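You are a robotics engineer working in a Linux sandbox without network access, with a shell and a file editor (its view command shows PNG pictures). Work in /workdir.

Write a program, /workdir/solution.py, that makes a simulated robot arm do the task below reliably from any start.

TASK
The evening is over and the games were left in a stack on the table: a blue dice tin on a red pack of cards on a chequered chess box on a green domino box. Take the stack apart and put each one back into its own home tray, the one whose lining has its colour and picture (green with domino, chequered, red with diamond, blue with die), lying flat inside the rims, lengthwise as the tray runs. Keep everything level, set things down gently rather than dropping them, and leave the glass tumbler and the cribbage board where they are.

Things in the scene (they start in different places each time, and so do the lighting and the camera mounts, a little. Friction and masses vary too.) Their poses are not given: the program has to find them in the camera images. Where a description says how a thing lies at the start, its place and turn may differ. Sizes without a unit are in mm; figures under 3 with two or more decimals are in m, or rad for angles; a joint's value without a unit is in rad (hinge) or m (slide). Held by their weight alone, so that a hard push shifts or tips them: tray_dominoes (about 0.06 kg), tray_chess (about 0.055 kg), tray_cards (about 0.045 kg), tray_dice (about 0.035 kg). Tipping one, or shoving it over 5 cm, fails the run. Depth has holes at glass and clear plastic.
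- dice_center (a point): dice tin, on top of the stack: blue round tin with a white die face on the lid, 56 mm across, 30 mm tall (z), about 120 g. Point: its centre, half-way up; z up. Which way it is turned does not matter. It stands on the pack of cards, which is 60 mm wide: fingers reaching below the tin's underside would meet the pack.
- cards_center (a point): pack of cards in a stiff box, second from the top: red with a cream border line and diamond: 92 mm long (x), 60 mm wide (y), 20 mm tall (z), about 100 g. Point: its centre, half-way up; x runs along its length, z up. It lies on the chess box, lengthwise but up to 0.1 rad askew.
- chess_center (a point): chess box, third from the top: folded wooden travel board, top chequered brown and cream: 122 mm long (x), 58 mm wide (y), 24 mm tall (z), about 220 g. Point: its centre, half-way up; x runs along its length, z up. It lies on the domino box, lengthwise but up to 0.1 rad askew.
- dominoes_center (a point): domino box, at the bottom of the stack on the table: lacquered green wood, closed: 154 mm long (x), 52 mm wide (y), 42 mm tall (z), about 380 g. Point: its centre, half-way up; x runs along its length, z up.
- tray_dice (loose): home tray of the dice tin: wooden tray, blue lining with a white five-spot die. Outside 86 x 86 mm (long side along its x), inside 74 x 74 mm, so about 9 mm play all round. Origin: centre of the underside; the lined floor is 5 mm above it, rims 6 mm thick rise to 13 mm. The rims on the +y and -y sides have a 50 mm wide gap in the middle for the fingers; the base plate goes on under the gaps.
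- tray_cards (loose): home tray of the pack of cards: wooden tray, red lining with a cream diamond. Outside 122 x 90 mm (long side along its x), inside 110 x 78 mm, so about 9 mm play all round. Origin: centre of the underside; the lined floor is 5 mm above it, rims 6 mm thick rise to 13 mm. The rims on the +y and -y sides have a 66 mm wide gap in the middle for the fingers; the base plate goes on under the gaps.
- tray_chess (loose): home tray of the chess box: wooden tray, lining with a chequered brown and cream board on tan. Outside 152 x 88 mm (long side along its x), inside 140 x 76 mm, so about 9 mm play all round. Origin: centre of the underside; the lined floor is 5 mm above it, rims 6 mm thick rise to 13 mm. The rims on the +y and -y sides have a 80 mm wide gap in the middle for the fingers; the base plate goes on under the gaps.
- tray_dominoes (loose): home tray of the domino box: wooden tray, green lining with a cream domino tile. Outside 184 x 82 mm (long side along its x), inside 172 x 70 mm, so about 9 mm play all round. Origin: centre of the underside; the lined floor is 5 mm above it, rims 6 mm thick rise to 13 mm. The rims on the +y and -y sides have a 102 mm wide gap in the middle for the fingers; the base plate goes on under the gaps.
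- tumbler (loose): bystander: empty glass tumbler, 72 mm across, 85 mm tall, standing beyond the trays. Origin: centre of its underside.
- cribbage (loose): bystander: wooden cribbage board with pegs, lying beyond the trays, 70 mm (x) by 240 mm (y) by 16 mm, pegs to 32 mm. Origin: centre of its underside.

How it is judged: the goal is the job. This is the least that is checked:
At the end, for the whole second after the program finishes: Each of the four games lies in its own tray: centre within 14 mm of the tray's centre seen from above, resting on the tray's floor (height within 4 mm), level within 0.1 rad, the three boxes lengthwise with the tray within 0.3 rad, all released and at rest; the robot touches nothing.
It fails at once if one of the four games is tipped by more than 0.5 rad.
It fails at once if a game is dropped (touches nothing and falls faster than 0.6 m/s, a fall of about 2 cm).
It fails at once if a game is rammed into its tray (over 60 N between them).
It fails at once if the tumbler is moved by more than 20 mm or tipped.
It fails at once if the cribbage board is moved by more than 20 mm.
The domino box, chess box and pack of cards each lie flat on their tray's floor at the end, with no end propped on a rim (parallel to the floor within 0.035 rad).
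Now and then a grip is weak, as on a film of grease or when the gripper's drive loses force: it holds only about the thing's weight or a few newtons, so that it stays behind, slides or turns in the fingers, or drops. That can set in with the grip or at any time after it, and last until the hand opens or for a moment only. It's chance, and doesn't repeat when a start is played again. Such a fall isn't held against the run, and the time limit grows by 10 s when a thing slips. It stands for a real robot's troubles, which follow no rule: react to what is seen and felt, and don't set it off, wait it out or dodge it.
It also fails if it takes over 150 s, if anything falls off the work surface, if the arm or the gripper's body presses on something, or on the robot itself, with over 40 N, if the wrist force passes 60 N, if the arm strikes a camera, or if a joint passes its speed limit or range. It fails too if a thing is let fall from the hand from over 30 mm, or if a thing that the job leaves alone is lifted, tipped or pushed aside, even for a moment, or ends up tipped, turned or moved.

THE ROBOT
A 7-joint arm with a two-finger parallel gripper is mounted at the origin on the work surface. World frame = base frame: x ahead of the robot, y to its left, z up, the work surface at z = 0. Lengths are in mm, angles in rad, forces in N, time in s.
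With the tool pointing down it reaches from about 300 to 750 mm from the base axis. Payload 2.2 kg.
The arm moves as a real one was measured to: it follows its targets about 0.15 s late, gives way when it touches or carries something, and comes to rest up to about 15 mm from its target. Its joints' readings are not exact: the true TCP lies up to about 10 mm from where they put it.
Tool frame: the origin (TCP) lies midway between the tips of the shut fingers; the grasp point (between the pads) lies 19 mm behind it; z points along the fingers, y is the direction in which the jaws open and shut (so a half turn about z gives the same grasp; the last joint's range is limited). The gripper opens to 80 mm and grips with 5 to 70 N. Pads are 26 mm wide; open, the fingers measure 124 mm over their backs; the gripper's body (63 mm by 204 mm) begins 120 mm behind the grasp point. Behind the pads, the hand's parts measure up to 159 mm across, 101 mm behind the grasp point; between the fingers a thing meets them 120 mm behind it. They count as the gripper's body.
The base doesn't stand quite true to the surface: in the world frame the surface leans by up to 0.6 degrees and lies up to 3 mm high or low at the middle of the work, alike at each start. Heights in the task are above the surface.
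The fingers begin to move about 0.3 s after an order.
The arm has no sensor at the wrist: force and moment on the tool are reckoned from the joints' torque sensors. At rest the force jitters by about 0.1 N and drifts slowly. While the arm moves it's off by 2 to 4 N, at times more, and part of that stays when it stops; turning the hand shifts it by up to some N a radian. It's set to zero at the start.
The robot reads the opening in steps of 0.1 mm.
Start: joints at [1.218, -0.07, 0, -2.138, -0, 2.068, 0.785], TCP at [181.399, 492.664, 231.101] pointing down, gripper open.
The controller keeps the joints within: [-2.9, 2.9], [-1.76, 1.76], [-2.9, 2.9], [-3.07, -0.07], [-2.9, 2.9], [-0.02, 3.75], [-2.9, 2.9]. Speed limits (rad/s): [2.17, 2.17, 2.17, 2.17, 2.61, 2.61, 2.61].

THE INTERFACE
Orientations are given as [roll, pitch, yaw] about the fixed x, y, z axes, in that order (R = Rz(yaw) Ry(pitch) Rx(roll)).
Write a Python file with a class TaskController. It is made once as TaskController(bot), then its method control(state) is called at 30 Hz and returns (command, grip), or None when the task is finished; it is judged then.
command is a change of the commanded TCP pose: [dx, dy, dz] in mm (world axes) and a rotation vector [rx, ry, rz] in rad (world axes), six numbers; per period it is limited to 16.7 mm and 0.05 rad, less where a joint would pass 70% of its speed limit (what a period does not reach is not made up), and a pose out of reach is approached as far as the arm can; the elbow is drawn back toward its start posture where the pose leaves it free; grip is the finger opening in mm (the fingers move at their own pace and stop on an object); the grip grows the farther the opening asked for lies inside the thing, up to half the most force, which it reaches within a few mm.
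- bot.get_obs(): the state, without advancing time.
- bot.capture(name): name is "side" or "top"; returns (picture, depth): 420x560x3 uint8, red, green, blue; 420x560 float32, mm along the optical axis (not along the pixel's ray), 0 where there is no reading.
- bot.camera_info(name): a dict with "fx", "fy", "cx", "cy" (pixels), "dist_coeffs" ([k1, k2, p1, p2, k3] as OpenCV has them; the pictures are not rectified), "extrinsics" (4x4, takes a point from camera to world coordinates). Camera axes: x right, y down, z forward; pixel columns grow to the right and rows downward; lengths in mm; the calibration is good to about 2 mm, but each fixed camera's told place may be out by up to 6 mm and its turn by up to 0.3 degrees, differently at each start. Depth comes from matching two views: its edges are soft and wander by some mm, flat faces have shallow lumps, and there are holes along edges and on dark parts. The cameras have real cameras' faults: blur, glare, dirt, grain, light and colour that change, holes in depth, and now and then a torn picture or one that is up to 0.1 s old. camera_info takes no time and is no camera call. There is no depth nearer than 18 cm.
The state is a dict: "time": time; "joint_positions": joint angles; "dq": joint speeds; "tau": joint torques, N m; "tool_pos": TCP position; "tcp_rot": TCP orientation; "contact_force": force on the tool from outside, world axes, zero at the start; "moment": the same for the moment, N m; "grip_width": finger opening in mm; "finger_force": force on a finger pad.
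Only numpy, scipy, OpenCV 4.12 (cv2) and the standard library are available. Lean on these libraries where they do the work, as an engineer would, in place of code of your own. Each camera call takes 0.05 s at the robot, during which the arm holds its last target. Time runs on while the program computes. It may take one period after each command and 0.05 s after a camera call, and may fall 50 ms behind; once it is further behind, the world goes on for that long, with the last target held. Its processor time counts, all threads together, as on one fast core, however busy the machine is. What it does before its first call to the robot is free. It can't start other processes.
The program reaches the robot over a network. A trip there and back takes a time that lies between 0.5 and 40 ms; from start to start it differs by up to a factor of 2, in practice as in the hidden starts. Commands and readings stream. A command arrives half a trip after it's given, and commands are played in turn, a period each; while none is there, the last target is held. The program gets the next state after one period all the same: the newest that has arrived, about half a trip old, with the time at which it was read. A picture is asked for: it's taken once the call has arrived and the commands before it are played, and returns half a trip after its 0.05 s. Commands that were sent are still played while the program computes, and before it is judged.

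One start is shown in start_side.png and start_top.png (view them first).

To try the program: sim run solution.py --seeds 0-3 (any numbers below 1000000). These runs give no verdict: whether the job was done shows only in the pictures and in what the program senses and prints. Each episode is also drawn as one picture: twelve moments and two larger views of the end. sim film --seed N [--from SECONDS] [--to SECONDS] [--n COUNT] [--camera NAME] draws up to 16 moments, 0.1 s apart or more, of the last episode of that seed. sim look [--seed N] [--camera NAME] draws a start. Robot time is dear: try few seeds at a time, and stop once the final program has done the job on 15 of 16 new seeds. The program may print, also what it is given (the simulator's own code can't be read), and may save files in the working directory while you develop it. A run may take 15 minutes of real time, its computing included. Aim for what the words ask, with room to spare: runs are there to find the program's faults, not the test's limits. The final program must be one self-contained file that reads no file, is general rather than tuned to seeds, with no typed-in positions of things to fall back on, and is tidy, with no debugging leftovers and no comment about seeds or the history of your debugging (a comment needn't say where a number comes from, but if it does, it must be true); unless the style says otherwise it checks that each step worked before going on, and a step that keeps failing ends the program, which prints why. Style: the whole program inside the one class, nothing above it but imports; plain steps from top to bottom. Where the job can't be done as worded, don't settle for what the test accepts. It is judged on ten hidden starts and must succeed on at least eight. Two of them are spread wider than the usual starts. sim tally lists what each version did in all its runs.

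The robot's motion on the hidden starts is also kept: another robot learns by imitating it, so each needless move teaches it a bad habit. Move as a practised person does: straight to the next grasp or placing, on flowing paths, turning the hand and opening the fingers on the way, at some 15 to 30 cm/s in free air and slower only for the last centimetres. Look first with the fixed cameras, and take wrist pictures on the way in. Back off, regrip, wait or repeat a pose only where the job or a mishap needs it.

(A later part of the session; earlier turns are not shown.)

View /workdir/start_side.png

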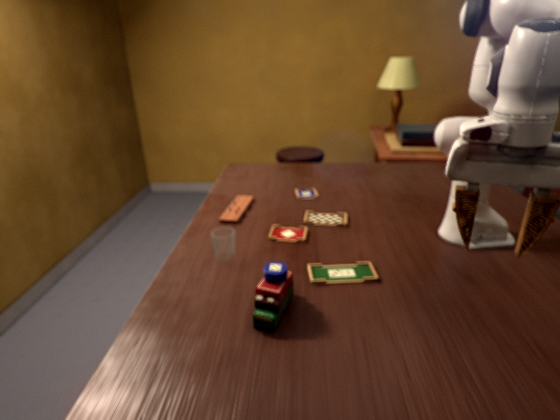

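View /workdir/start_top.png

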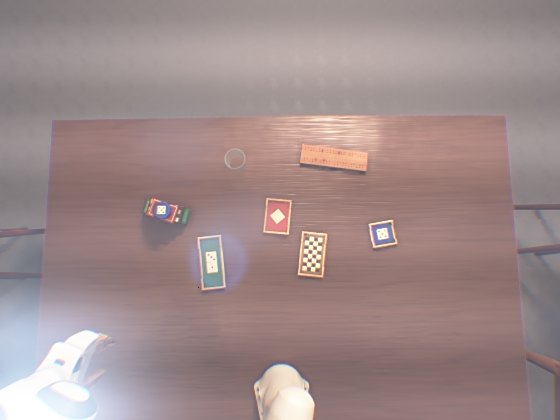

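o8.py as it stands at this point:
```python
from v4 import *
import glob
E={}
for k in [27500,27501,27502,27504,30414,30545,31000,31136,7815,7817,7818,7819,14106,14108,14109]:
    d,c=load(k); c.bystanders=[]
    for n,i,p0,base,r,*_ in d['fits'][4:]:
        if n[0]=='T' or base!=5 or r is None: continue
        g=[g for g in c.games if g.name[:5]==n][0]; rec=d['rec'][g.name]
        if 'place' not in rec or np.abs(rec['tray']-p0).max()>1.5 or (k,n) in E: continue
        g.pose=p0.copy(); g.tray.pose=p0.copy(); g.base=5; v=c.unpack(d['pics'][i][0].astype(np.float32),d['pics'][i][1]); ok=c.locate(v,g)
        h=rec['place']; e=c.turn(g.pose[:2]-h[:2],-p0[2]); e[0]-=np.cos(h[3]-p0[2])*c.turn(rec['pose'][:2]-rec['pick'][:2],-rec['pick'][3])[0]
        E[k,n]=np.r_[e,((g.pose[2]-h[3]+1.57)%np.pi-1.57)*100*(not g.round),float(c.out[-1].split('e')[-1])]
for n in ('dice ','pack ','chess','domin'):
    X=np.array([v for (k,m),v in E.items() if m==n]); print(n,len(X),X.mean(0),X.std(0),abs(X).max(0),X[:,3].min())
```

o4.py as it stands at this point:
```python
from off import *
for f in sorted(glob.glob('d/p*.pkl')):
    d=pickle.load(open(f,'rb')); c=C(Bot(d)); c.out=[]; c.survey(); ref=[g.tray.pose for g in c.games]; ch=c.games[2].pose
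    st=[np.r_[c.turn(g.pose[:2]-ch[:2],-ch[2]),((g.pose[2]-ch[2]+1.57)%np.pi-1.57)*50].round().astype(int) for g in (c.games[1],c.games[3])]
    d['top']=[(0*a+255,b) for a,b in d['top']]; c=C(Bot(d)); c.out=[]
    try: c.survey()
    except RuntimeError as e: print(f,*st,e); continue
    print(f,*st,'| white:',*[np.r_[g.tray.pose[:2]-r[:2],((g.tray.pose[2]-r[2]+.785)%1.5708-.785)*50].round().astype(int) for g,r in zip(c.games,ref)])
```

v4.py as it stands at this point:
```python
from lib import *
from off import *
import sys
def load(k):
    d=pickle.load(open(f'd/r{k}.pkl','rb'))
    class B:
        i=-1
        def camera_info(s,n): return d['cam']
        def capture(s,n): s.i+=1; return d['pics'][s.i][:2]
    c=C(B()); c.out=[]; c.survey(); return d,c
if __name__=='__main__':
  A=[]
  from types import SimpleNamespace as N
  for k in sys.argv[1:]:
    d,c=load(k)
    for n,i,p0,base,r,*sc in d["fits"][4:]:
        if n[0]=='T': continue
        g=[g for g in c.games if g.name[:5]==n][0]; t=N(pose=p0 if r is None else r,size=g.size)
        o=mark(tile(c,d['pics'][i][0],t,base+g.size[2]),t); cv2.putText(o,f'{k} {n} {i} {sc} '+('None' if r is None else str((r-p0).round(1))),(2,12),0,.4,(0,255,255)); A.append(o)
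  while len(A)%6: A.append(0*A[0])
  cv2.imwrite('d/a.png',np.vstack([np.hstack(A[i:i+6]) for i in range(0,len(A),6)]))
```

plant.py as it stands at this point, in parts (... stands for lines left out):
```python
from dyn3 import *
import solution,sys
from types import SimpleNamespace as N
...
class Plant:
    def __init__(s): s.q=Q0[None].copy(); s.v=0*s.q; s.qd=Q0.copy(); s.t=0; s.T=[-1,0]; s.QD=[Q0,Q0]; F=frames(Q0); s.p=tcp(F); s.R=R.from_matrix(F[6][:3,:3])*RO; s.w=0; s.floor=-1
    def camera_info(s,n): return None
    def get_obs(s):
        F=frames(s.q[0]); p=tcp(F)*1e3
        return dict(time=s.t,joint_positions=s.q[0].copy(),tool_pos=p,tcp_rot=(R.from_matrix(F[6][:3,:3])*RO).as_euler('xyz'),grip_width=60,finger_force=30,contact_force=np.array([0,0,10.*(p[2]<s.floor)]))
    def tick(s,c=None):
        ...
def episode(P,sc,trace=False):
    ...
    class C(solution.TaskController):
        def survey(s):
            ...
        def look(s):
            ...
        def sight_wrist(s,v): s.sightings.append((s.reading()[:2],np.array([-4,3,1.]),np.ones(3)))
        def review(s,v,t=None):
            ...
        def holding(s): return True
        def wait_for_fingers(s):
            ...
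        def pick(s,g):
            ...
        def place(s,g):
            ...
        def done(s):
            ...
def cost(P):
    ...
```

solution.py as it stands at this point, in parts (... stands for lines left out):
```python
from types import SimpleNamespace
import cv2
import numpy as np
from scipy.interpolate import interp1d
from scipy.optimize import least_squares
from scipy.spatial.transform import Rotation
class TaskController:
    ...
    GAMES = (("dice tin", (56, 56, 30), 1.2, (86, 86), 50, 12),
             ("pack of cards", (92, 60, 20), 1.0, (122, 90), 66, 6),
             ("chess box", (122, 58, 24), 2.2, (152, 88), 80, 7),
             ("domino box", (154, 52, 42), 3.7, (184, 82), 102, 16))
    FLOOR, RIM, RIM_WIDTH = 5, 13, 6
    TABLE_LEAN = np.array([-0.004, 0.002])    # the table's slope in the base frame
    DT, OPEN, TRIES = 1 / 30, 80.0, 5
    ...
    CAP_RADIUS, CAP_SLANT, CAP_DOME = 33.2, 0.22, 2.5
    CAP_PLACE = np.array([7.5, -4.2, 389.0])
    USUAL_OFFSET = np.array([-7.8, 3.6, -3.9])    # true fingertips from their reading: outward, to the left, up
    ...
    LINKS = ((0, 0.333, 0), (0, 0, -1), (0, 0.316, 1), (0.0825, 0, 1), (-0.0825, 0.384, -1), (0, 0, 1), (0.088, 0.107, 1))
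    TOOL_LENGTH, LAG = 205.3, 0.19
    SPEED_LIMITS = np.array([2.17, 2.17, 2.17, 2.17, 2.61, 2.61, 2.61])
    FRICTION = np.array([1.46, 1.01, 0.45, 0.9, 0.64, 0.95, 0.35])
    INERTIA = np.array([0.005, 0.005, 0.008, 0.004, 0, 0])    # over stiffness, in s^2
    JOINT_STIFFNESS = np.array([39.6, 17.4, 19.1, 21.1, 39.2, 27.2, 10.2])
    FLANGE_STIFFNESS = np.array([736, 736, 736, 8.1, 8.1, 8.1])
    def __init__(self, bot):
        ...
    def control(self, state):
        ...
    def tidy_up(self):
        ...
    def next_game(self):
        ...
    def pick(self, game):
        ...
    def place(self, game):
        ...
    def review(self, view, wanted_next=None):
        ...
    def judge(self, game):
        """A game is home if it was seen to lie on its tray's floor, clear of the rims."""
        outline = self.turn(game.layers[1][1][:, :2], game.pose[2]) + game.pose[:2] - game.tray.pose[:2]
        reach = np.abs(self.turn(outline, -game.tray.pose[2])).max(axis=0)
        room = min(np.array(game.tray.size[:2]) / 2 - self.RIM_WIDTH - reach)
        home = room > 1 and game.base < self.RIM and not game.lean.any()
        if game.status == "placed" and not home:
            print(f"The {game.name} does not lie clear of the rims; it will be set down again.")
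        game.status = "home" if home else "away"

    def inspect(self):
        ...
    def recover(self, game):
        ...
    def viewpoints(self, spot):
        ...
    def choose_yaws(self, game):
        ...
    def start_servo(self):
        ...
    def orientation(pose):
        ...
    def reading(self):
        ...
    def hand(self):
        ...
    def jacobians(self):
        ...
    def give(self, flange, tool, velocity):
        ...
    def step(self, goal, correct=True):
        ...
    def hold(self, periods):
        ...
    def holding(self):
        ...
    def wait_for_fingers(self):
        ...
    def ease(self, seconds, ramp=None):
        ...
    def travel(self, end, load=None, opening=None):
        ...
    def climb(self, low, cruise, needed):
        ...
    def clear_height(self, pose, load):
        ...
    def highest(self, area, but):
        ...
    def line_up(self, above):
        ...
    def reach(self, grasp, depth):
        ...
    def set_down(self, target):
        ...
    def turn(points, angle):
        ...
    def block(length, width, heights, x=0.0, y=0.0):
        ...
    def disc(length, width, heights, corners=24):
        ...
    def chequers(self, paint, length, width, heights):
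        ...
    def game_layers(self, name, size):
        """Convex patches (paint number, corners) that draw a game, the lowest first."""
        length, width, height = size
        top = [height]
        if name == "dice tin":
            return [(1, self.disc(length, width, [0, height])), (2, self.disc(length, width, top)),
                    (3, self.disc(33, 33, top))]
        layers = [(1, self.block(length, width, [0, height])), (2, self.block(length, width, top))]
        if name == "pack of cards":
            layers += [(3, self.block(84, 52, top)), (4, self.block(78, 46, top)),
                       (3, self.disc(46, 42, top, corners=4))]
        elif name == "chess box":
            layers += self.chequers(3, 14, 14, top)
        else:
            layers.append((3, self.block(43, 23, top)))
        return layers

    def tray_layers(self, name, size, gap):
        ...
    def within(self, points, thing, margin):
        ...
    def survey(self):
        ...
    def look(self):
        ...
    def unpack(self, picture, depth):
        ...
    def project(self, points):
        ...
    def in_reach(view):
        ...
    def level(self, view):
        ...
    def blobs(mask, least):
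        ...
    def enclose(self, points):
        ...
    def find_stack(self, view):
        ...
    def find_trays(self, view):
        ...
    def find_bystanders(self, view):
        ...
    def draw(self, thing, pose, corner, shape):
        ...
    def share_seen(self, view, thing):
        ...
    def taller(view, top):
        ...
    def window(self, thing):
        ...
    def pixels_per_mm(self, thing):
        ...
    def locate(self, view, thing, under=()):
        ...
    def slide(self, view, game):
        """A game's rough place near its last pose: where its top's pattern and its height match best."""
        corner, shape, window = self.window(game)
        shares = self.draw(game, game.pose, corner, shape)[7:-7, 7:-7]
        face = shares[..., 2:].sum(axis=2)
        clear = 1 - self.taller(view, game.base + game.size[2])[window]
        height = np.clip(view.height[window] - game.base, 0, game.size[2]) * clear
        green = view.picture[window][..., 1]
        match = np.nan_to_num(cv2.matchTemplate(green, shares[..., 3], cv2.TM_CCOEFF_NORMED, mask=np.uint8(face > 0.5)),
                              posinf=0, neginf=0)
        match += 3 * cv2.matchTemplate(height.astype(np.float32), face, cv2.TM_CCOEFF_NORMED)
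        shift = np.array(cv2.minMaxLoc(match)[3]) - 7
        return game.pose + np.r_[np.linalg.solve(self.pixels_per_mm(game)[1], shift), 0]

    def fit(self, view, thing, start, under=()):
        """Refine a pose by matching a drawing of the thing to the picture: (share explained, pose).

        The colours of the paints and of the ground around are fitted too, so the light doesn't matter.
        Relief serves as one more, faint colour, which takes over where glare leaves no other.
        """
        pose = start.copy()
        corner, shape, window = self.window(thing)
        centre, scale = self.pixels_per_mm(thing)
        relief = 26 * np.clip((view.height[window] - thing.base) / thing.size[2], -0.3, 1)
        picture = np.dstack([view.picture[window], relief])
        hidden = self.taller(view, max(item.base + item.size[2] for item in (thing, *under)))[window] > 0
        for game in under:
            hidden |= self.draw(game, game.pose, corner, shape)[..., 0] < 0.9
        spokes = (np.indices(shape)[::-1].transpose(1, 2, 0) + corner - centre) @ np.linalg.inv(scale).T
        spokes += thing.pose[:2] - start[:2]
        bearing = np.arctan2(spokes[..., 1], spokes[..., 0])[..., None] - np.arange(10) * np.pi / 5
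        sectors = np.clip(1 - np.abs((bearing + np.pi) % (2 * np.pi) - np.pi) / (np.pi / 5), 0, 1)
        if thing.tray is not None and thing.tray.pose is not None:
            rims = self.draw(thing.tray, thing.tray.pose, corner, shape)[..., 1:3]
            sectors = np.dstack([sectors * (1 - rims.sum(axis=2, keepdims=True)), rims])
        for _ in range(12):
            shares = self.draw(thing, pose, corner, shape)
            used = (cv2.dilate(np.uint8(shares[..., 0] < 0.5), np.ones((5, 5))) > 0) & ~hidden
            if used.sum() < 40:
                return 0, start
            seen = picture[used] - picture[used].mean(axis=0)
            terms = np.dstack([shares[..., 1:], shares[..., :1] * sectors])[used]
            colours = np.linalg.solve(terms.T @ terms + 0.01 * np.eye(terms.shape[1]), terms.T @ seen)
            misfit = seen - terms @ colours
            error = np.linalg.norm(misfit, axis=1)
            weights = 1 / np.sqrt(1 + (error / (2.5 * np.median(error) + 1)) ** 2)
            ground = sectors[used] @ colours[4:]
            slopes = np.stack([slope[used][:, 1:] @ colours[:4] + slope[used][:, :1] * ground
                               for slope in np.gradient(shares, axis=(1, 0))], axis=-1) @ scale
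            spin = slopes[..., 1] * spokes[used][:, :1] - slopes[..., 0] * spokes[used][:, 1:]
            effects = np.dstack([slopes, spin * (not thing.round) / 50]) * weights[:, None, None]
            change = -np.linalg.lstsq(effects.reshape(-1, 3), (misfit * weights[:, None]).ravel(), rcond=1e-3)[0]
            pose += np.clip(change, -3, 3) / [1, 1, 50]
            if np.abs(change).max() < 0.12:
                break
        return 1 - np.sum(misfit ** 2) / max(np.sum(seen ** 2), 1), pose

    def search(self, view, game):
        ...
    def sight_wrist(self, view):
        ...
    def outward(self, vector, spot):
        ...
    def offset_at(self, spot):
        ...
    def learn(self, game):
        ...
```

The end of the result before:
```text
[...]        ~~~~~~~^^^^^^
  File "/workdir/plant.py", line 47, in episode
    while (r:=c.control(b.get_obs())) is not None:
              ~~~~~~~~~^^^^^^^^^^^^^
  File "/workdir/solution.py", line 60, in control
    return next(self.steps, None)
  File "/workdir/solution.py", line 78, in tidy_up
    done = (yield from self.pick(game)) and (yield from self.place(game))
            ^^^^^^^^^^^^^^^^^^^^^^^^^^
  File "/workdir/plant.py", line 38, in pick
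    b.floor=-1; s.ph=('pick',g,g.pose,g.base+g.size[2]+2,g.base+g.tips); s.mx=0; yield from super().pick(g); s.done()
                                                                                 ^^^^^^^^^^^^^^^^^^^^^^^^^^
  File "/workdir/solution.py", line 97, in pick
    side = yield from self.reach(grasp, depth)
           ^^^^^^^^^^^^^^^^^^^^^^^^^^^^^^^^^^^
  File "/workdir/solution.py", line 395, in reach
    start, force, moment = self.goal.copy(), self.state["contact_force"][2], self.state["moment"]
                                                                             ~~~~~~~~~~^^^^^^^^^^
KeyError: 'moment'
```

```bash
cd /workdir; export OMP_NUM_THREADS=1; python3 - <<'E'
s=open('solution.py').read()
def rep(a,b):
    global s
    assert a in s,a
    s=s.replace(a,b)
rep('''        layers = [(1, self.block(length, width, [0, height])), (2, self.block(length, width, top))]
''','''        layers = [(1, self.block(length, width, [0, height])),
                  *[(4, self.block(0, width, [0, height], end * length / 2)) for end in (-1, 1)],
                  (2, self.block(length, width, top))]
''')
rep("(4, self.block(78, 46, top))","(2, self.block(78, 46, top))")
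rep("game.layers[1][1][:, :2]","game.layers[0][1][:, :2]")
rep("face = shares[..., 2:].sum","face = shares[..., 2:4].sum")
open('solution.py','w').write(s)
E
echo "print({k:v.round(1).tolist() for (k,m),v in E.items() if m=='domin'})" >> o8.py; python3 o8.py; sed -i "s/finger_force=30,/finger_force=30,moment=np.zeros(3),/" plant.py;  python3 -c "
from plant import *
print(cost([0]))"; python3 o4.py | cut -d'|' -f1 | paste - - -
```

```text
dice  15 [0.07 0.29 0.   0.9 ] [0.93 1.05 0.   0.02] [2.45 1.76 0.   0.95] 0.845
pack  15 [-0.2  -0.23 -0.17  0.88] [0.83 0.91 0.72 0.04] [1.64 1.56 1.23 0.92] 0.781
chess 15 [-0.54 -0.33 -0.19  0.86] [0.53 0.89 0.52 0.05] [1.55 2.13 1.51 0.92] 0.726
domin 15 [-0.07 -0.22  0.92  0.86] [1.73 1.23 2.21 0.06] [3.3  2.96 7.62 0.93] 0.713
{27500: [-3.3, -1.0, -0.2, 0.9], 27501: [0.4, -1.2, -0.7, 0.9], 27502: [-2.2, 0.6, 1.3, 0.9], 27504: [0.3, 0.4, 1.4, 0.8], 30414: [0.2, -0.5, 0.6, 0.9], 30545: [-1.7, -2.0, 0.4, 0.9], 31000: [0.2, 0.7, -0.7, 0.8], 31136: [2.1, -1.3, 0.9, 0.7], 7815: [-1.0, -1.4, -1.7, 0.9], 7817: [3.2, -1.3, 3.4, 0.8], 7818: [-0.9, 3.0, 0.2, 0.9], 7819: [-0.5, -0.6, 1.6, 0.9], 14106: [-0.8, -0.1, -1.6, 0.9], 14108: [3.0, 1.2, 7.6, 0.8], 14109: [0.1, 0.1, 1.4, 0.9]}
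(np.float64(18.457740892381622), array([1.27, 0.77, 0.53, 0.3 , 0.34]), array([2.51, 1.33, 1.75, 0.57, 0.64]), np.float64(32.01111111111178))
d/p0.pkl [ 0 -1  3] [-4  0 -1] 	d/p1.pkl [2 2 0] [3 3 0] 	d/p12873.pkl [-6  0  0] [ 3 -3  1] 
d/p12876.pkl [-2  1 -6] [-6 -2 -4] 	d/p12877.pkl [ 0 -2  0] [-1 -2  0] 	d/p12878.pkl [1 0 3] [-2 -3  1] 
d/p14252.pkl [-2 -1  3] [ 2 -1  2] 	d/p14255.pkl [ 4  1 -3] [3 0 1] 	d/p14258.pkl [ 0 -1  4] [ 5 -2 -4] 
d/p14261.pkl [ 3 -1 -3] [ 3  1 -5] 	d/p15650.pkl [ 4 -2 -4] [-1  0  5] 	d/p15683.pkl [1 1 4] [ 3 -2 -2] 
d/p15686.pkl [3 2 2] [6 3 1] 	d/p15689.pkl [-3  1  4] [-3  0 -3] 	d/p2.pkl [2 2 1] [ 0 -2  1] 
d/p3.pkl [-2  1  5] [-2  3 -2] 	d/p4.pkl [-6  1  1] [-8  0  0] 	d/p5.pkl [-3  2 -4] [-3  2 -3]
```

```bash
cd /workdir; export OMP_NUM_THREADS=1; cat > o9.py <<'E'
from v4 import *
A=[]
for k in (14108,7817):
    d,c=load(k); g=c.games[3]; g.pose=g.tray.pose.copy(); g.base=5; p=d['pics'][-1]; v=c.unpack(p[0].astype(np.float32),p[1])
    print(g.pose,d['rec'][g.name]['place'],c.slide(v,g)-g.pose)
    for dy in (-.05,0,.05):
        for dx in (0,3):
            r=c.fit(v,g,g.pose+[dx,0,dy]); print(round(r[0],3),(r[1]-g.pose)*[1,1,100])
    co,sh,w=c.window(g); row=[p[0][w][...,::-1],cv2.applyColorMap(np.uint8(np.clip(v.height[w]*4,0,255)),cv2.COLORMAP_TURBO)]
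    for q in (g.pose,r[1]): row.append(np.uint8(c.draw(g,q,co,sh)@np.array([[0,0,0],[0,90,0],[0,180,0],[255,255,255],[120,0,0]])))
    A.append(np.hstack([cv2.resize(x,(450,450),interpolation=cv2.INTER_NEAREST) for x in row]))
cv2.imwrite('d/a.png',np.vstack(A))
E
python3 o9.py
```

View /workdir/d/a.png

```text
[ 530.59 -385.37    0.08] [ 534.35 -386.46   21.86    0.06   -0.     -0.  ] [6.88 3.46 0.  ]
0.79 [5.42 0.07 5.59]
0.791 [5.44 0.07 5.5 ]
0.79 [5.47 0.15 5.84]
0.791 [5.41 0.09 5.48]
0.79 [5.4  0.2  5.79]
0.791 [5.4  0.13 5.64]
[ 524.44 -375.46    0.15] [ 526.56 -375.88   21.14    0.15    0.     -0.01] [3.49 0.01 0.  ]
0.844 [ 5.52 -1.2   3.53]
0.844 [ 5.52 -1.19  3.56]
0.844 [ 5.47 -1.18  3.48]
0.844 [ 5.5  -1.15  3.5 ]
0.844 [ 5.51 -1.2   3.55]
0.844 [ 5.5  -1.16  3.55]
```

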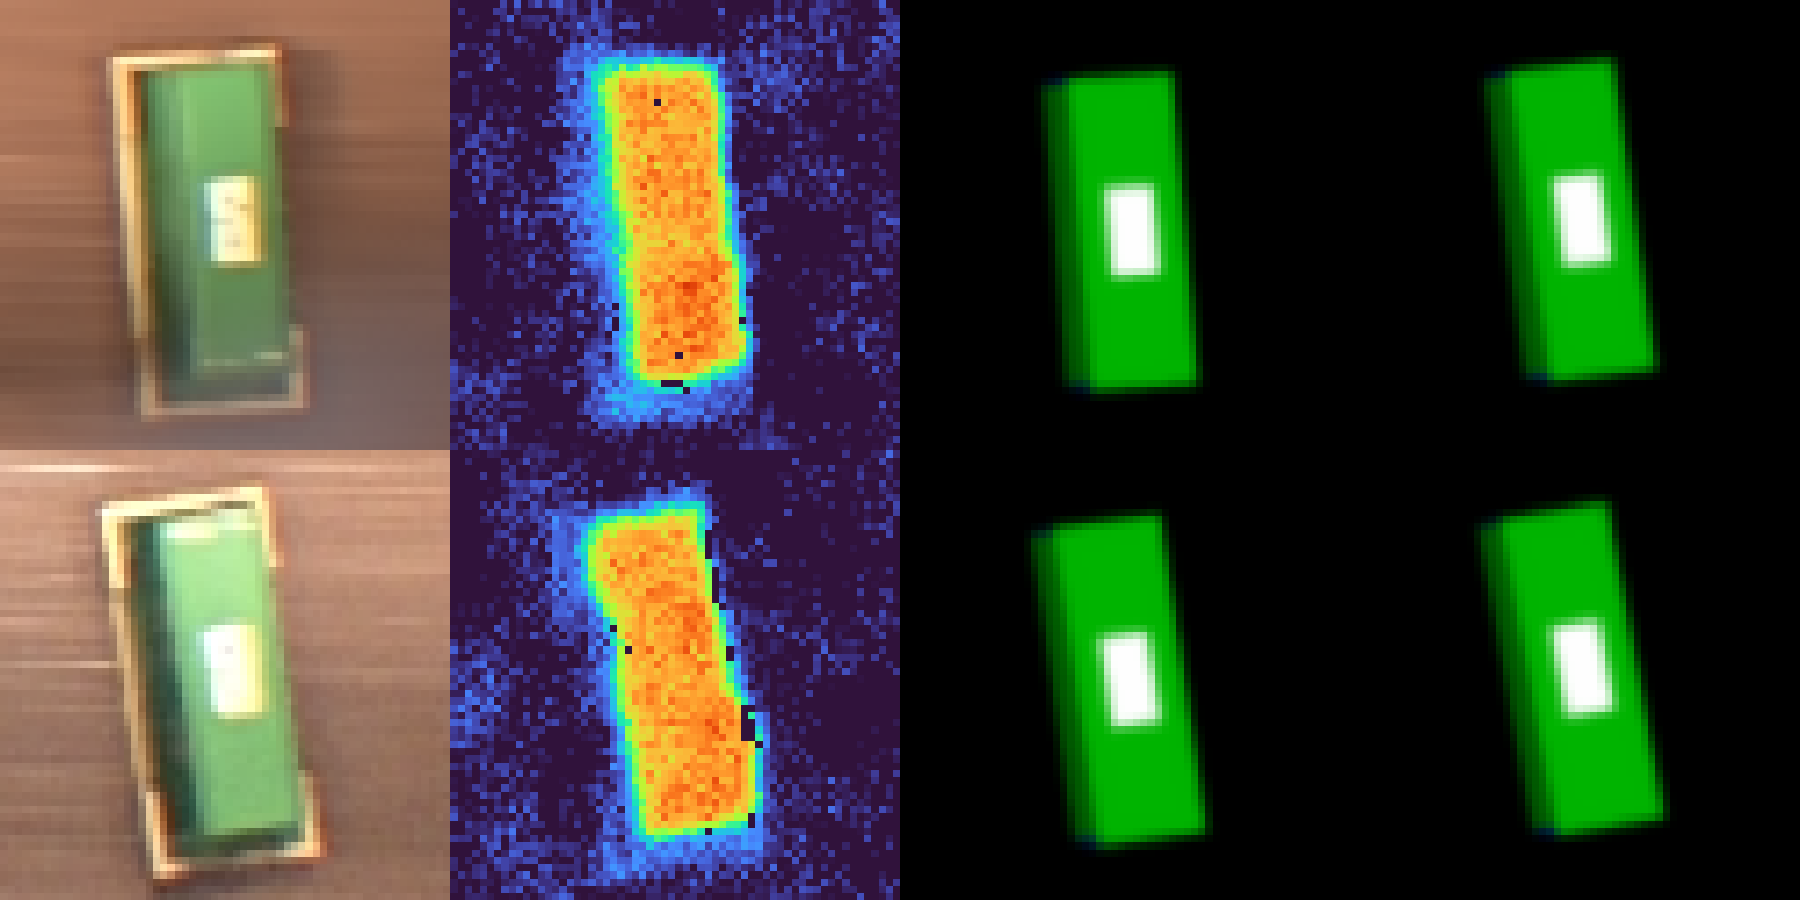

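```bash
cd /workdir; export OMP_NUM_THREADS=1; python3 - <<'E'
s=open('solution.py').read()
def rep(a,b):
    global s
    assert a in s,a
    s=s.replace(a,b)
rep('''        layers = [(1, self.block(length, width, [0, height])),
                  *[(4, self.block(0, width, [0, height], end * length / 2)) for end in (-1, 1)],
                  (2, self.block(length, width, top))]
''','''        layers = [(1, self.block(length, width, [0, height])), (2, self.block(length, width, top))]
''')
rep("(2, self.block(78, 46, top))","(4, self.block(78, 46, top))")
rep("face = shares[..., 2:4].sum","face = shares[..., 2:].sum")
rep("shares[..., :1] * sectors])[used]","shares[..., :1] * sectors, spokes / 50])[used]")
rep("sectors[used] @ colours[4:]","sectors[used] @ colours[4:-2]")
rep("The colours of the paints and of the ground around are fitted too, so the light doesn't matter.","The colours of the paints and of the ground around, and the light's slope, are fitted too.")
open('solution.py','w').write(s)
E
python3 o8.py;  python3 o4.py | cut -c1-120; cat solution.py
```

```text
dice  15 [-0.04  0.36  0.    0.91] [1.   1.13 0.   0.03] [2.22 2.23 0.   0.96] 0.857
pack  15 [-0.28 -0.12 -0.21  0.91] [0.88 1.   0.68 0.03] [1.82 1.37 1.42 0.95] 0.824
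chess 15 [-0.48 -0.29 -0.15  0.87] [0.57 0.87 0.47 0.05] [1.54 2.05 1.32 0.92] 0.753
domin 15 [-0.17 -0.19  0.29  0.89] [1.48 1.37 1.12 0.03] [3.05 3.34 3.07 0.94] 0.826
{27500: [-3.1, -1.1, 0.3, 0.9], 27501: [0.2, -1.3, -0.7, 0.9], 27502: [-1.5, 0.8, 0.9, 0.9], 27504: [0.5, 0.9, 0.8, 0.8], 30414: [0.1, 0.1, 0.4, 0.9], 30545: [-2.2, -2.8, -0.2, 0.9], 31000: [0.0, 0.4, -0.2, 0.8], 31136: [0.8, -1.0, 0.4, 0.8], 7815: [-1.2, -0.5, -1.7, 0.9], 7817: [2.1, -1.4, -0.9, 0.9], 7818: [-1.2, 3.3, 1.5, 0.9], 7819: [-0.9, -1.4, 0.2, 0.9], 14106: [1.4, 0.5, -0.8, 0.9], 14108: [2.4, 0.3, 3.1, 0.9], 14109: [0.1, 0.4, 1.2, 0.9]}
d/p0.pkl [ 0 -1  3] [ 0 -1  0] | white: [-1  0  0] [-3  0  2] [-1 -3  0] [-2  0  0]
d/p1.pkl [-1 -2 -4] [ 2 -1 -4] | white: [ 0 -2  1] [-2 -2 -1] [-1 -2 -1] [0 0 1]
d/p12873.pkl [-4  1  1] [ 2 -2  1] | white: [-1  0  3] [1 3 0] [-2 -3  1] [1 3 1]
d/p12876.pkl [ 1  0 -5] [-4 -2 -5] | white: [ 0 -1  1] [ 2 -3 -2] [-2  1  0] [-3  5  1]
d/p12877.pkl [ 0 -3  0] [ 0 -4  0] | white: [-1  0 -2] [-3 -3  0] [-1  1 -4] [-1  2 -1]
d/p12878.pkl [ 1 -2  3] [-3 -3  1] | white: [ 1  2 -3] [ 1  2 -2] [-1 -1 -1] [ 0 -3  1]
d/p14252.pkl [-2 -1  3] [1 0 1] | white: [1 0 0] [ 0 -3  1] [-5  1 -2] [ 0  0 -1]
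d/p14255.pkl [ 3  0 -2] [1 0 0] | white: [ 0 -2  0] [-3 -3 -1] [-6 -2  0] [0 2 1]
d/p14258.pkl [ 0 -1  3] [ 4 -1 -4] | white: [-1  2  1] [ 0  0 -1] [-1  0  1] [-1 -2  1]
d/p14261.pkl [ 3  0 -3] [ 2  1 -5] | white: [-1  2 -1] [1 4 0] [ 0 -2  0] [-1  5  0]
d/p15650.pkl [ 3 -2 -5] [1 0 4] | white: [-2 -5 -4] [-4 -2  3] [0 0 1] [-3 -3  1]
d/p15683.pkl [-1  1  4] [ 1 -1 -2] | white: [0 2 3] [ 0  0 -1] [-1 -1  2] [ 1  1 -1]
d/p15686.pkl [ 2 -1  0] [ 4 -1 -1] | white: [-1 -4  2] [ 1  5 -1] [ 0 -2 -2] [-1 -2  0]
d/p15689.pkl [-1  2  5] [ 0 -1 -2] | white: [ 1  0 -1] [-2  3 -1] [ 1 -1  0] [-1  0  0]
d/p2.pkl [3 2 1] [-2 -2  1] | white: [-3 -3  0] [-2  5  1] [-1  0  0] [-4 -1  0]
d/p3.pkl [0 1 5] [ 1  2 -2] | white: [-2 -2 -2] [0 0 1] [-1 -3 -1] [ 4  2 -1]
d/p4.pkl [-3  1  1] [ 1 -1 -1] | white: [ 3  6 -1] [ 2 -1 -2] [ 2  2 -2] [ 1 -4  0]
d/p5.pkl [-3  2 -4] [-3  2 -3] | white: [0 2 2] [ 3 -2  0] [-3  2 -1] [0 1 1]
from types import SimpleNamespace

import cv2
import numpy as np
from scipy.interpolate import interp1d
from scipy.optimize import least_squares
from scipy.spatial.transform import Rotation


class TaskController:
    """Takes the stack of games apart and lays each game in its own tray.

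    Everything is measured in the top camera's frame, with heights counted from the table.
    The same camera sights the grey cap on the wrist, which ties the arm's readings to that frame.
    A pose of the hand is [x, y, z, yaw, lean about x, lean about y]; lengths are in mm.
    """

    # Top of the stack first: size, weight (N), tray's outside, gap in its rims, and how far
    # above the underside the fingertips take hold.
    GAMES = (("dice tin", (56, 56, 30), 1.2, (86, 86), 50, 12),
             ("pack of cards", (92, 60, 20), 1.0, (122, 90), 66, 6),
             ("chess box", (122, 58, 24), 2.2, (152, 88), 80, 7),
             ("domino box", (154, 52, 42), 3.7, (184, 82), 102, 16))
    FLOOR, RIM, RIM_WIDTH = 5, 13, 6
    TABLE_LEAN = np.array([-0.004, 0.002])    # the table's slope in the base frame
    DT, OPEN, TRIES = 1 / 30, 80.0, 5

    # The wrist cap, a slanted and slightly domed disc, and its place from the true fingertips
    # (ahead, to the left, up) as measured from trial placings and touches of the table.
    CAP_RADIUS, CAP_SLANT, CAP_DOME = 33.2, 0.22, 2.5
    CAP_PLACE = np.array([7.5, -4.2, 389.0])
    USUAL_OFFSET = np.array([-7.8, 3.6, -3.9])    # true fingertips from their reading: outward, to the left, up

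    # The arm: its links (a, d in m, twist in quarter turns), and its servo as fitted to recorded moves.
    LINKS = ((0, 0.333, 0), (0, 0, -1), (0, 0.316, 1), (0.0825, 0, 1), (-0.0825, 0.384, -1), (0, 0, 1), (0.088, 0.107, 1))
    TOOL_LENGTH, LAG = 205.3, 0.19
    SPEED_LIMITS = np.array([2.17, 2.17, 2.17, 2.17, 2.61, 2.61, 2.61])
    FRICTION = np.array([1.46, 1.01, 0.45, 0.9, 0.64, 0.95, 0.35])
    INERTIA = np.array([0.005, 0.005, 0.008, 0.004, 0, 0])    # over stiffness, in s^2
    JOINT_STIFFNESS = np.array([39.6, 17.4, 19.1, 21.1, 39.2, 27.2, 10.2])
    FLANGE_STIFFNESS = np.array([736, 736, 736, 8.1, 8.1, 8.1])

    def __init__(self, bot):
        cv2.setNumThreads(1)
        self.bot = bot
        self.camera = bot.camera_info("top")
        self.games = []
        for name, size, weight, outside, gap, tips in self.GAMES:
            tray = SimpleNamespace(size=(*outside, self.RIM), pose=None, base=0, round=False, tray=None,
                                   layers=self.tray_layers(name, outside, gap))
            self.games.append(SimpleNamespace(name=name, size=size, weight=weight, tips=tips, tray=tray,
                                              layers=self.game_layers(name, size), round=size[0] == size[1],
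                                              lean=np.zeros(2), status="away", tries=0))
        self.sightings, self.lessons, self.bias = [], [], np.zeros(2)
        self.steps = self.tidy_up()

    def control(self, state):
        self.state = state
        try:
            return next(self.steps, None)
        except RuntimeError as reason:
            print("Stopped:", reason)
            return None

    # ------------------------------------------------------------------ the job

    def tidy_up(self):
        self.survey()
        self.start_servo()
        while any(game.status != "home" for game in self.games):
            game = self.next_game()
            if game is None:
                yield from self.inspect()
                continue
            game.tries += 1
            if game.tries > self.TRIES:
                raise RuntimeError(f"the {game.name} is not in its tray after {self.TRIES} tries")
            done = (yield from self.pick(game)) and (yield from self.place(game))
            if not done:
                print(f"The {game.name} slipped from the fingers; looking for it.")
                yield from self.recover(game)
        print("All four games lie in their trays.")

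    def next_game(self):
        return next((game for game in self.games if game.status == "away"), None)

    def pick(self, game):
        """Go to the game and close on it. Returns whether the fingers hold it."""
        yaw, game.place_yaw = self.choose_yaws(game)
        up = Rotation.from_rotvec([*game.lean, 0]).apply([0, 0, 1])
        depth = game.size[2] - game.tips
        grasp = np.r_[np.r_[game.pose[:2], game.base + game.size[2]] - depth * up, yaw, game.lean]
        back = np.r_[(depth + 14) * up, 0, 0, 0]
        yield from self.travel(grasp + back, opening=self.OPEN)
        yield from self.line_up(grasp + back)
        for _ in range(3):
            side = yield from self.reach(grasp, depth)
            if not side:
                break
            print(f"A finger landed on the {game.name}; moving over.")
            grasp[:2] += self.turn(np.array([0, 7.0 * side]), yaw)
            yield from self.travel(grasp + back)
            yield from self.line_up(grasp + back)
        else:
            return False
        for attempt in range(3):
            self.grip = game.size[1] - 12
            yield from self.hold(3)
            if attempt == 0:
                self.review(self.look(), game.tray)
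            yield from self.wait_for_fingers()
            self.held_width = self.state["grip_width"]
            fits = abs(self.held_width - game.size[1] + 2) < 4
            if fits and self.state["finger_force"] > 12:
                game.picked_at, game.bias = self.hand(), self.bias
                game.in_hand = np.r_[self.turn(game.pose[:2] - game.picked_at[:2], -yaw)[0], 0,
                                     grasp[2] - game.picked_at[2]]
                return True
            print(f"The grip on the {game.name} is not firm.")
            self.grip = self.OPEN
            yield from self.wait_for_fingers()
            if not fits:
                break
        return False

    def place(self, game):
        """Carry the game over, lower it until it is felt to land, let go. False if it is lost."""
        target = np.r_[game.tray.pose[:2] - self.turn(game.in_hand[:2], game.place_yaw),
                       self.FLOOR + game.tips - game.in_hand[2], game.place_yaw, 0, 0]
        above = target + [0, 0, 28, 0, 0, 0]
        self.weight = game.weight
        yield from self.travel(above, load=game)
        if self.holding():
            yield from self.line_up(above)
        if self.holding():
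            yield from self.set_down(target)
        self.weight = 0
        if not self.holding():
            return False
        self.grip = min(game.size[1] + 18, self.OPEN)
        yield from self.hold(3)
        view = self.look()
        game.placed_at = self.hand()
        game.pose, game.base, game.lean = game.tray.pose.copy(), self.FLOOR, np.zeros(2)
        game.status = "placed"
        self.review(view, self.next_game())
        yield from self.wait_for_fingers()
        if self.state["grip_width"] < game.size[1] + 6:
            raise RuntimeError(f"the fingers did not let go of the {game.name}")
        return True

    def review(self, view, wanted_next=None):
        """Sight the wrist, measure the thing needed next anew, and check the games put down."""
        self.sight_wrist(view)
        seen = self.share_seen(view, wanted_next) if wanted_next else 0
        if seen > 0.55 and not self.locate(view, wanted_next) and seen > 0.9 and wanted_next is self.next_game():
            self.search(view, wanted_next)
        for game in self.games:
            if game.status == "placed" and self.share_seen(view, game) > 0.9:
                if self.locate(view, game) or self.search(view, game):
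                    self.learn(game)
                    self.judge(game)

    def judge(self, game):
        """A game is home if it was seen to lie on its tray's floor, clear of the rims."""
        outline = self.turn(game.layers[0][1][:, :2], game.pose[2]) + game.pose[:2] - game.tray.pose[:2]
        reach = np.abs(self.turn(outline, -game.tray.pose[2])).max(axis=0)
        room = min(np.array(game.tray.size[:2]) / 2 - self.RIM_WIDTH - reach)
        home = room > 1 and game.base < self.RIM and not game.lean.any()
        if game.status == "placed" and not home:
            print(f"The {game.name} does not lie clear of the rims; it will be set down again.")
        game.status = "home" if home else "away"

    def inspect(self):
        """Draw the hand back until a game not yet checked can be seen."""
        game = next(game for game in self.games if game.status == "placed")
        for pose in self.viewpoints(game.pose[:2]):
            yield from self.travel(pose)
            yield from self.hold(8)
            self.review(self.look())
            if game.status != "placed":
                return
        raise RuntimeError(f"the {game.name} can't be seen in its tray")

    def recover(self, game):
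        """Get the hand out of the camera's way and find a game that has slipped, and what it may have shifted."""
        hand = self.hand()
        game.pose, game.base = hand[[0, 1, 3]], hand[2] - game.tips
        for pose in self.viewpoints(hand[:2]):
            yield from self.travel(pose, opening=self.OPEN)
            yield from self.hold(10)
            view = self.look()
            if self.search(view, game):
                break
        else:
            raise RuntimeError(f"the {game.name} was not found lying face up after it slipped")
        for other in self.games:
            if self.share_seen(view, other.tray) > 0.3:
                self.locate(view, other.tray, [g for g in self.games if self.within(g.pose, other.tray, 80)])
            if other is game or (other.status == "home" and self.share_seen(view, other) > 0.9
                                 and self.locate(view, other)):
                self.judge(other)

    def viewpoints(self, spot):
        """Poses of the hand from which the arm leaves a spot in view, the nearest first."""
        bearing = np.arctan2(spot[1], spot[0])
        side = 1 if bearing < 0.35 else -1
        for swing in (0.5 * side, -0.6 * side, 0.95 * side):
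            angle = np.clip(bearing + swing, -1.4, 1.4)
            yaw = np.clip(self.goal[3], angle - 1.7, angle + 3.2)
            yield np.r_[self.turn(np.array([400.0, 0]), angle), 170, yaw, 0, 0]

    def choose_yaws(self, game):
        """The hand's yaws at grasp and tray: the least turning, with room for the fingers and the last joint."""
        half_turns = np.pi * np.arange(-2, 3)
        picks = game.tray.pose[2] + np.pi / 4 * np.arange(-6, 7) if game.round else game.pose[2] + half_turns
        options = []
        for pick in picks:
            blocked = self.highest((tuple(game.pose[:2]), (30, 105), np.degrees(pick)), game) > game.base + game.tips
            for place in game.tray.pose[2] + half_turns:
                last_joint = [np.arctan2(thing.pose[1], thing.pose[0]) - yaw + np.pi / 4
                              for thing, yaw in ((game, pick), (game.tray, place))]
                cost = abs(pick - self.goal[3]) + 1.5 * abs(place - pick) + 0.5 * abs(place)
                options.append((cost + 10 * blocked + 100 * (np.abs(last_joint).max() > 2.6), pick, place))
        return min(options)[1:]

    # ------------------------------------------------------------------ moving

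    def start_servo(self):
        self.state = self.bot.get_obs()
        self.sent, self.goal = self.reading(), self.hand()
        self.offset = self.offset_at(self.sent[:2])
        self.trim, self.lead, self.error, self.weight = np.zeros(6), np.zeros(6), np.zeros(6), 0.0
        self.history = [(self.state["time"] - 1, self.sent)]
        self.tail = []
        self.grip = self.OPEN

    @staticmethod
    def orientation(pose):
        return Rotation.from_rotvec([pose[4], pose[5], 0]) * Rotation.from_euler("xz", [np.pi, pose[3]])

    def reading(self):
        """The hand's pose as the joints tell it."""
        axes = Rotation.from_euler("xyz", self.state["tcp_rot"]).as_matrix()
        position = self.state["tool_pos"]
        middle = np.arctan2(position[1], position[0]) + np.pi / 4
        yaw = middle + (np.arctan2(axes[1, 0], axes[0, 0]) - middle + np.pi) % (2 * np.pi) - np.pi
        return np.r_[position, yaw, axes[1, 2], -axes[0, 2]]

    def hand(self):
        """The hand's pose in the camera's frame."""
        reading = self.reading()
        return reading + np.r_[self.offset_at(reading[:2]), 0, 0, 0]

    def jacobians(self):
        """How the flange (m, rad) and the hand's pose move with each joint."""
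        frame, frames = np.eye(4), []
        for (a, d, twist), angle in zip(self.LINKS, self.state["joint_positions"]):
< truncated lines 282-621 >
...:, None] * sides[:, None]
            for yaw in np.arange(-np.pi / 2, np.pi / 2, 0.06):
                shifts = np.rint(self.turn(marks, yaw) / cell).astype(int) @ [1, grid.shape[1]]
                inward = 1j ** np.arange(1, 5) * np.exp(1j * yaw)
                edges = np.array([(slope[cells + shifts[k][:, None]].reshape(3, 4, -1).mean(axis=1)
                                   * inward[k].conjugate()).real for k in range(4)]).reshape(12, -1)
                scores = np.sort(edges, axis=0)[:6].mean(axis=0)
                if scores.max(initial=0) > best[0]:
                    best = (scores.max(), cells[scores.argmax()], yaw)
            if best[1] is None:
                raise RuntimeError(f"the tray of the {game.name} was not found")
            tray.pose = np.r_[grid.reshape(-1, 3)[best[1], :2], best[2]]
            turns = (0, np.pi / 2) if game.round else (0,)    # a square tray's gaps may face either way
            tray.pose = max((self.fit(view, tray, tray.pose + [0, 0, turn]) for turn in turns), key=lambda f: f[0])[1]
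            free &= ~self.within(grid, tray, 30)

    def find_bystanders(self, view):
        """Note what else stands on the table: raised things, and glass, which leaves a hole in depth."""
        self.bystanders = []
        others = self.in_reach(view) & (view.height > 11) & (view.height < 100)
        for game in self.games:
            others &= ~self.within(view.points, game, 15) & ~self.within(view.points, game.tray, 5)
        for blob in self.blobs(others, 300):
            self.bystanders.append((cv2.minAreaRect(view.points[blob][:, :2].astype(np.float32)), 32))
        for blob in self.blobs(~view.valid, 80):
            rays, eye = self.rays[blob] @ self.to_table[:3, :3].T, self.to_table[:3, 3]
            shape = cv2.minAreaRect((eye + rays * (45 - eye[2]) / rays[:, 2:])[:, :2].astype(np.float32))
            if 55 < min(shape[1]) and max(shape[1]) < 110 and not self.within(np.array(shape[0]), self.games[-1], 20):
                self.bystanders.append((shape, 85))

    def draw(self, thing, pose, corner, shape):
        """Each paint's share of every pixel in a window of the picture, with a thing at a pose."""
        fine = 5
        corners = np.vstack([patch for _, patch in thing.layers])
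        pixels = self.project(np.c_[self.turn(corners[:, :2], pose[2]) + pose[:2], corners[:, 2] + thing.base])
        pixels = np.rint(((pixels - corner + 0.5) * fine - 0.5) * 16).astype(np.int32)
        canvas = np.zeros((shape[0] * fine, shape[1] * fine), np.uint8)
        for paint, patch in thing.layers:
            cv2.fillConvexPoly(canvas, cv2.convexHull(pixels[:len(patch)]), paint, shift=4)
            pixels = pixels[len(patch):]
        shares = [cv2.resize(cv2.inRange(canvas, paint, paint), shape[::-1], interpolation=cv2.INTER_AREA)
                  for paint in range(5)]
        return cv2.GaussianBlur(np.dstack(shares).astype(np.float32) / 255, (0, 0), 0.7)

    def share_seen(self, view, thing):
        """The share of a thing's top that nothing taller hides from the camera."""
        top = thing.base + thing.size[2]
        spots = np.stack(np.meshgrid(*[np.linspace(-side / 2, side / 2, 9) for side in thing.size[:2]]), -1)
        pixels = self.project(np.dstack([self.turn(spots, thing.pose[2]) + thing.pose[:2], np.full((9, 9), top)]))
        return 1 - cv2.remap(self.taller(view, top), pixels, None, cv2.INTER_NEAREST, borderValue=1).mean()

    @staticmethod
    def taller(view, top):
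        return cv2.dilate((view.height > top + 15).astype(np.uint8), np.ones((7, 7), np.uint8))

    def window(self, thing):
        """The square of the picture around a thing: its corner pixel, its shape and its slice."""
        centre, beside = self.project(np.r_[thing.pose[:2], thing.base + thing.size[2]] + np.eye(2, 3, -1))
        half = int((np.hypot(*thing.size[:2]) / 2 + 30) * np.linalg.norm(beside - centre))
        corner = np.clip(centre.astype(int) - half, 0, np.array(self.rays.shape[1::-1]) - 2 * half)
        return corner, (2 * half, 2 * half), np.s_[corner[1]:corner[1] + 2 * half, corner[0]:corner[0] + 2 * half]

    def pixels_per_mm(self, thing):
        centre, *moved = self.project(np.r_[thing.pose[:2], thing.base + thing.size[2]] + np.eye(3, k=-1))
        return centre, (np.array(moved) - centre).T

    def locate(self, view, thing, under=()):
        """Measure a thing anew near its last pose, perhaps under some games. Returns whether it is there."""
        is_game = thing.tray is not None
        starts = [thing.pose]
        if is_game and under:
            starts.append(np.r_[under[-1].pose[:2], thing.pose[2]])
        elif is_game and self.share_seen(view, thing) > 0.85:
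            starts = [self.slide(view, thing)]
        score, pose = max((self.fit(view, thing, start, under) for start in starts), key=lambda found: found[0])
        if score < 0.5 or np.linalg.norm(pose[:2] - starts[0][:2]) > 12:
            return False
        if is_game and not under:
            window = self.window(thing)[2]
            on_top = self.within(view.points[window], SimpleNamespace(pose=pose, size=thing.size), -12)
            heights = view.height[window][on_top]
            if len(heights) < 10 or abs(np.median(heights) - thing.base - thing.size[2]) > 8:
                return False
        thing.pose = pose
        return True

    def slide(self, view, game):
        """A game's rough place near its last pose: where its top's pattern and its height match best."""
        corner, shape, window = self.window(game)
        shares = self.draw(game, game.pose, corner, shape)[7:-7, 7:-7]
        face = shares[..., 2:].sum(axis=2)
        clear = 1 - self.taller(view, game.base + game.size[2])[window]
        height = np.clip(view.height[window] - game.base, 0, game.size[2]) * clear
        green = view.picture[window][..., 1]
        match = np.nan_to_num(cv2.matchTemplate(green, shares[..., 3], cv2.TM_CCOEFF_NORMED, mask=np.uint8(face > 0.5)),
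                              posinf=0, neginf=0)
        match += 3 * cv2.matchTemplate(height.astype(np.float32), face, cv2.TM_CCOEFF_NORMED)
        shift = np.array(cv2.minMaxLoc(match)[3]) - 7
        return game.pose + np.r_[np.linalg.solve(self.pixels_per_mm(game)[1], shift), 0]

    def fit(self, view, thing, start, under=()):
        """Refine a pose by matching a drawing of the thing to the picture: (share explained, pose).

        The colours of the paints and of the ground around, and the light's slope, are fitted too.
        Relief serves as one more, faint colour, which takes over where glare leaves no other.
        """
        pose = start.copy()
        corner, shape, window = self.window(thing)
        centre, scale = self.pixels_per_mm(thing)
        relief = 26 * np.clip((view.height[window] - thing.base) / thing.size[2], -0.3, 1)
        picture = np.dstack([view.picture[window], relief])
        hidden = self.taller(view, max(item.base + item.size[2] for item in (thing, *under)))[window] > 0
        for game in under:
            hidden |= self.draw(game, game.pose, corner, shape)[..., 0] < 0.9
        spokes = (np.indices(shape)[::-1].transpose(1, 2, 0) + corner - centre) @ np.linalg.inv(scale).T
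        spokes += thing.pose[:2] - start[:2]
        bearing = np.arctan2(spokes[..., 1], spokes[..., 0])[..., None] - np.arange(10) * np.pi / 5
        sectors = np.clip(1 - np.abs((bearing + np.pi) % (2 * np.pi) - np.pi) / (np.pi / 5), 0, 1)
        if thing.tray is not None and thing.tray.pose is not None:
            rims = self.draw(thing.tray, thing.tray.pose, corner, shape)[..., 1:3]
            sectors = np.dstack([sectors * (1 - rims.sum(axis=2, keepdims=True)), rims])
        for _ in range(12):
            shares = self.draw(thing, pose, corner, shape)
            used = (cv2.dilate(np.uint8(shares[..., 0] < 0.5), np.ones((5, 5))) > 0) & ~hidden
            if used.sum() < 40:
                return 0, start
            seen = picture[used] - picture[used].mean(axis=0)
            terms = np.dstack([shares[..., 1:], shares[..., :1] * sectors, spokes / 50])[used]
            colours = np.linalg.solve(terms.T @ terms + 0.01 * np.eye(terms.shape[1]), terms.T @ seen)
            misfit = seen - terms @ colours
            error = np.linalg.norm(misfit, axis=1)
            weights = 1 / np.sqrt(1 + (error / (2.5 * np.median(error) + 1)) ** 2)
            ground = sectors[used] @ colours[4:-2]
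            slopes = np.stack([slope[used][:, 1:] @ colours[:4] + slope[used][:, :1] * ground
                               for slope in np.gradient(shares, axis=(1, 0))], axis=-1) @ scale
            spin = slopes[..., 1] * spokes[used][:, :1] - slopes[..., 0] * spokes[used][:, 1:]
            effects = np.dstack([slopes, spin * (not thing.round) / 50]) * weights[:, None, None]
            change = -np.linalg.lstsq(effects.reshape(-1, 3), (misfit * weights[:, None]).ravel(), rcond=1e-3)[0]
            pose += np.clip(change, -3, 3) / [1, 1, 50]
            if np.abs(change).max() < 0.12:
                break
        return 1 - np.sum(misfit ** 2) / max(np.sum(seen ** 2), 1), pose

    def search(self, view, game):
        """Find a game anywhere on the table as the one raised patch that nothing else accounts for."""
        ground = np.zeros_like(view.height)
        for other in self.games:
            if other is not game:
                over = self.within(view.points, other, 5)
                ground[over] = np.maximum(ground[over], other.base + other.size[2])
        new = self.in_reach(view) & (view.height > np.maximum(ground + 9, 15)) & (view.height < 140)
        for (centre, sides, degrees), top in self.bystanders:
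            thing = SimpleNamespace(pose=np.r_[centre, np.radians(degrees)], size=sides)
            new &= ~(self.within(view.points, thing, 5) & (view.height < top - 8))
        for blob in self.blobs(new, 100):
            inner = view.points[cv2.erode(blob.astype(np.uint8), np.ones((7, 7))) > 0]
            if len(inner) < 20:
                continue
            middle = inner.mean(axis=0)
            terms = np.c_[inner[:, :2] - middle[:2], np.ones(len(inner))]
            plane = least_squares(lambda p: terms @ p - inner[:, 2], [0, 0, middle[2]], loss="cauchy", f_scale=2).x
            points = view.points[blob]
            below = (points[:, :2] - middle[:2]) @ plane[:2] + plane[2] - points[:, 2]
            pose, sides = self.enclose(points[below < 0.4 * game.size[2]])
            top = (pose[:2] - middle[:2]) @ plane[:2] + plane[2]
            if np.abs(np.subtract(sides, game.size[:2])).max() > 14 or top < game.size[2] - 6:
                continue
            game.pose, game.base = pose, max(top - game.size[2], 0)
            game.lean = np.array([plane[1], -plane[0]]) * (np.hypot(*plane[:2]) > 0.07)
            self.locate(view, game)
            return True
        return False

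    def sight_wrist(self, view):
        """Measure how far the hand is from where the joints put it, if the wrist is in the picture."""
        spot = view.reading[:2]
        up = self.orientation(view.reading).apply([0, 0, -1]) + np.r_[self.TABLE_LEAN, 0]
        ahead = np.cross(up, self.jacobians()[0][3:, 5])
        ahead *= np.sign(ahead[:2] @ spot)
        expected = (view.reading[:3] + self.outward(self.USUAL_OFFSET, spot)
                    + self.CAP_PLACE @ [ahead, np.cross(up, ahead), up])
        column, row = self.project(expected).astype(int)
        window = np.s_[max(row - 35, 0):row + 35, max(column - 35, 0):column + 35]
        points = view.points[window][view.valid[window]]

        # In depth: the middle of the wrist's top 7 mm, which seems shifted toward the camera.
        cap = expected.copy()
        to_camera = self.to_table[:3, 3] - cap
        for _ in range(3):
            near = points[np.linalg.norm(points - cap, axis=1) < 60] - cap
            heights = near @ (up + self.CAP_SLANT * ahead)
            on_cap = heights[np.linalg.norm(near[:, :2], axis=1) < 22]
            if len(on_cap) < 40:
                return
            middle = near[heights > np.median(on_cap) - 7, :2].mean(axis=0)
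            cap += np.r_[middle - 10.7 * to_camera[:2] / to_camera[2] + 2.1 * ahead[:2], np.median(on_cap)]

        # In colour, unless glare blurs it: the circle where the grey cap meets the white housing.
        spokes = self.disc(2, 2, [0], corners=48)[:, :2] @ [ahead - self.CAP_SLANT * up, np.cross(up, ahead)]
        radii = self.CAP_RADIUS + np.arange(-7, 7, 0.5)
        ends = self.project(cap - up * self.CAP_DOME + spokes[:, None] * radii[[0, -1], None])
        pixels = np.linspace(ends[:, 0], ends[:, 1], len(radii), axis=1, dtype=np.float32)
        steps = np.gradient(cv2.remap(view.picture, pixels, None, cv2.INTER_CUBIC)[..., 1], axis=1)
        clear = steps.max(axis=1) >= 0.5 * np.percentile(steps.max(axis=1), 75)
        edge, terms = radii[steps.argmax(axis=1)][clear], np.c_[spokes[clear, :2], np.ones(clear.sum())]
        circle = least_squares(lambda p: terms @ p - edge, [0, 0, self.CAP_RADIUS], lambda p: terms.copy(),
                               loss="soft_l1", f_scale=0.7, ftol=1e-3)
        if np.sum(np.abs(circle.fun) < 1.5) >= 30 and abs(circle.x[2] - self.CAP_RADIUS) < 1.7:
            cap[:2] += circle.x[:2]

        # The picture's moment is uncertain, so along an axis on which the hand moves it counts for little.
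        if np.linalg.norm(cap - expected) < 30:
            self.sightings.append((spot, cap - expected, 1 / (1 + view.moved ** 2)))

    def outward(self, vector, spot):
        """A vector given as outward, to the left and up at a spot, in the table's axes."""
        return np.r_[self.turn(vector[:2], np.arctan2(spot[1], spot[0])), vector[2]]

    def offset_at(self, spot):
        """The hand's offset from its readings at a spot; the nearest sightings count most."""
        offset = self.outward(self.USUAL_OFFSET + np.r_[self.bias, 0], spot)
        if self.sightings:
            spots, extras, trust = map(np.array, zip(*self.sightings))
            nearness = 1 / (np.array([60, 60, 300]) ** 2 + np.sum((spots - spot) ** 2, axis=1)[:, None]) ** 2
            offset += np.average(extras, axis=0, weights=trust * nearness)
        return offset

    def learn(self, game):
        """From where a game came to lie, estimate how far the fingertips still are from where they are thought."""
        effect, at_pick = (self.turn(np.eye(2), np.arctan2(hand[1], hand[0]) - hand[3]).T
                           for hand in (game.placed_at, game.picked_at))
        effect[0] -= at_pick[0]
        miss = self.turn(game.pose[:2] - game.placed_at[:2], -game.placed_at[3]) - game.in_hand[:2]
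        self.lessons.append((effect, np.clip(miss, -6, 6) + effect @ game.bias))
        effects, misses = map(np.concatenate, zip(*self.lessons))
        self.bias = np.linalg.solve(effects.T @ effects + 1.5 * np.eye(2), effects.T @ misses)
```

```bash
cd /workdir; export OMP_NUM_THREADS=1; cat > o10.py <<'E'
from v4 import *
E={}
for k in [20435,20436,20437,20438,27500,27501,27502,27504,30414,30545,31000,31136,7815,7817,7818,7819,14106,14108,14109]:
    d,c=load(k)
    for n,i,p0,base,r,*_ in d['fits'][4:]:
        if n[0]=='T' or r is None or (k,n) in E: continue
        g=[g for g in c.games if g.name[:5]==n][0]
        if base!=g.base: continue
        E[k,n]=np.r_[c.turn(g.pose[:2]-r[:2],-r[2]),((g.pose[2]-r[2]+1.57)%np.pi-1.57)*100]
for n in ('pack ','chess','domin'):
    X=np.array([v for (k,m),v in E.items() if m==n]); print(n,len(X),np.sqrt((X**2).mean(0)),abs(X).max(0))
E
python3 o10.py; cp solution.py keep.py; sed -i 's#spokes / 50\])\[used\]#spokes / 50 * (not under)])[used]#' solution.py; python3 o10.py
```

```text
pack  18 [0.39 0.42 1.07] [0.77 1.38 2.27]
chess 19 [0.45 0.79 1.61] [1.26 1.89 4.49]
domin 16 [0.99 1.43 1.  ] [2.32 3.4  2.63]
pack  18 [0.94 0.47 1.42] [2.63 1.24 3.78]
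chess 19 [1.23 0.95 2.  ] [3.01 2.05 6.44]
domin 16 [1.24 1.28 0.65] [2.54 3.16 1.22]
```

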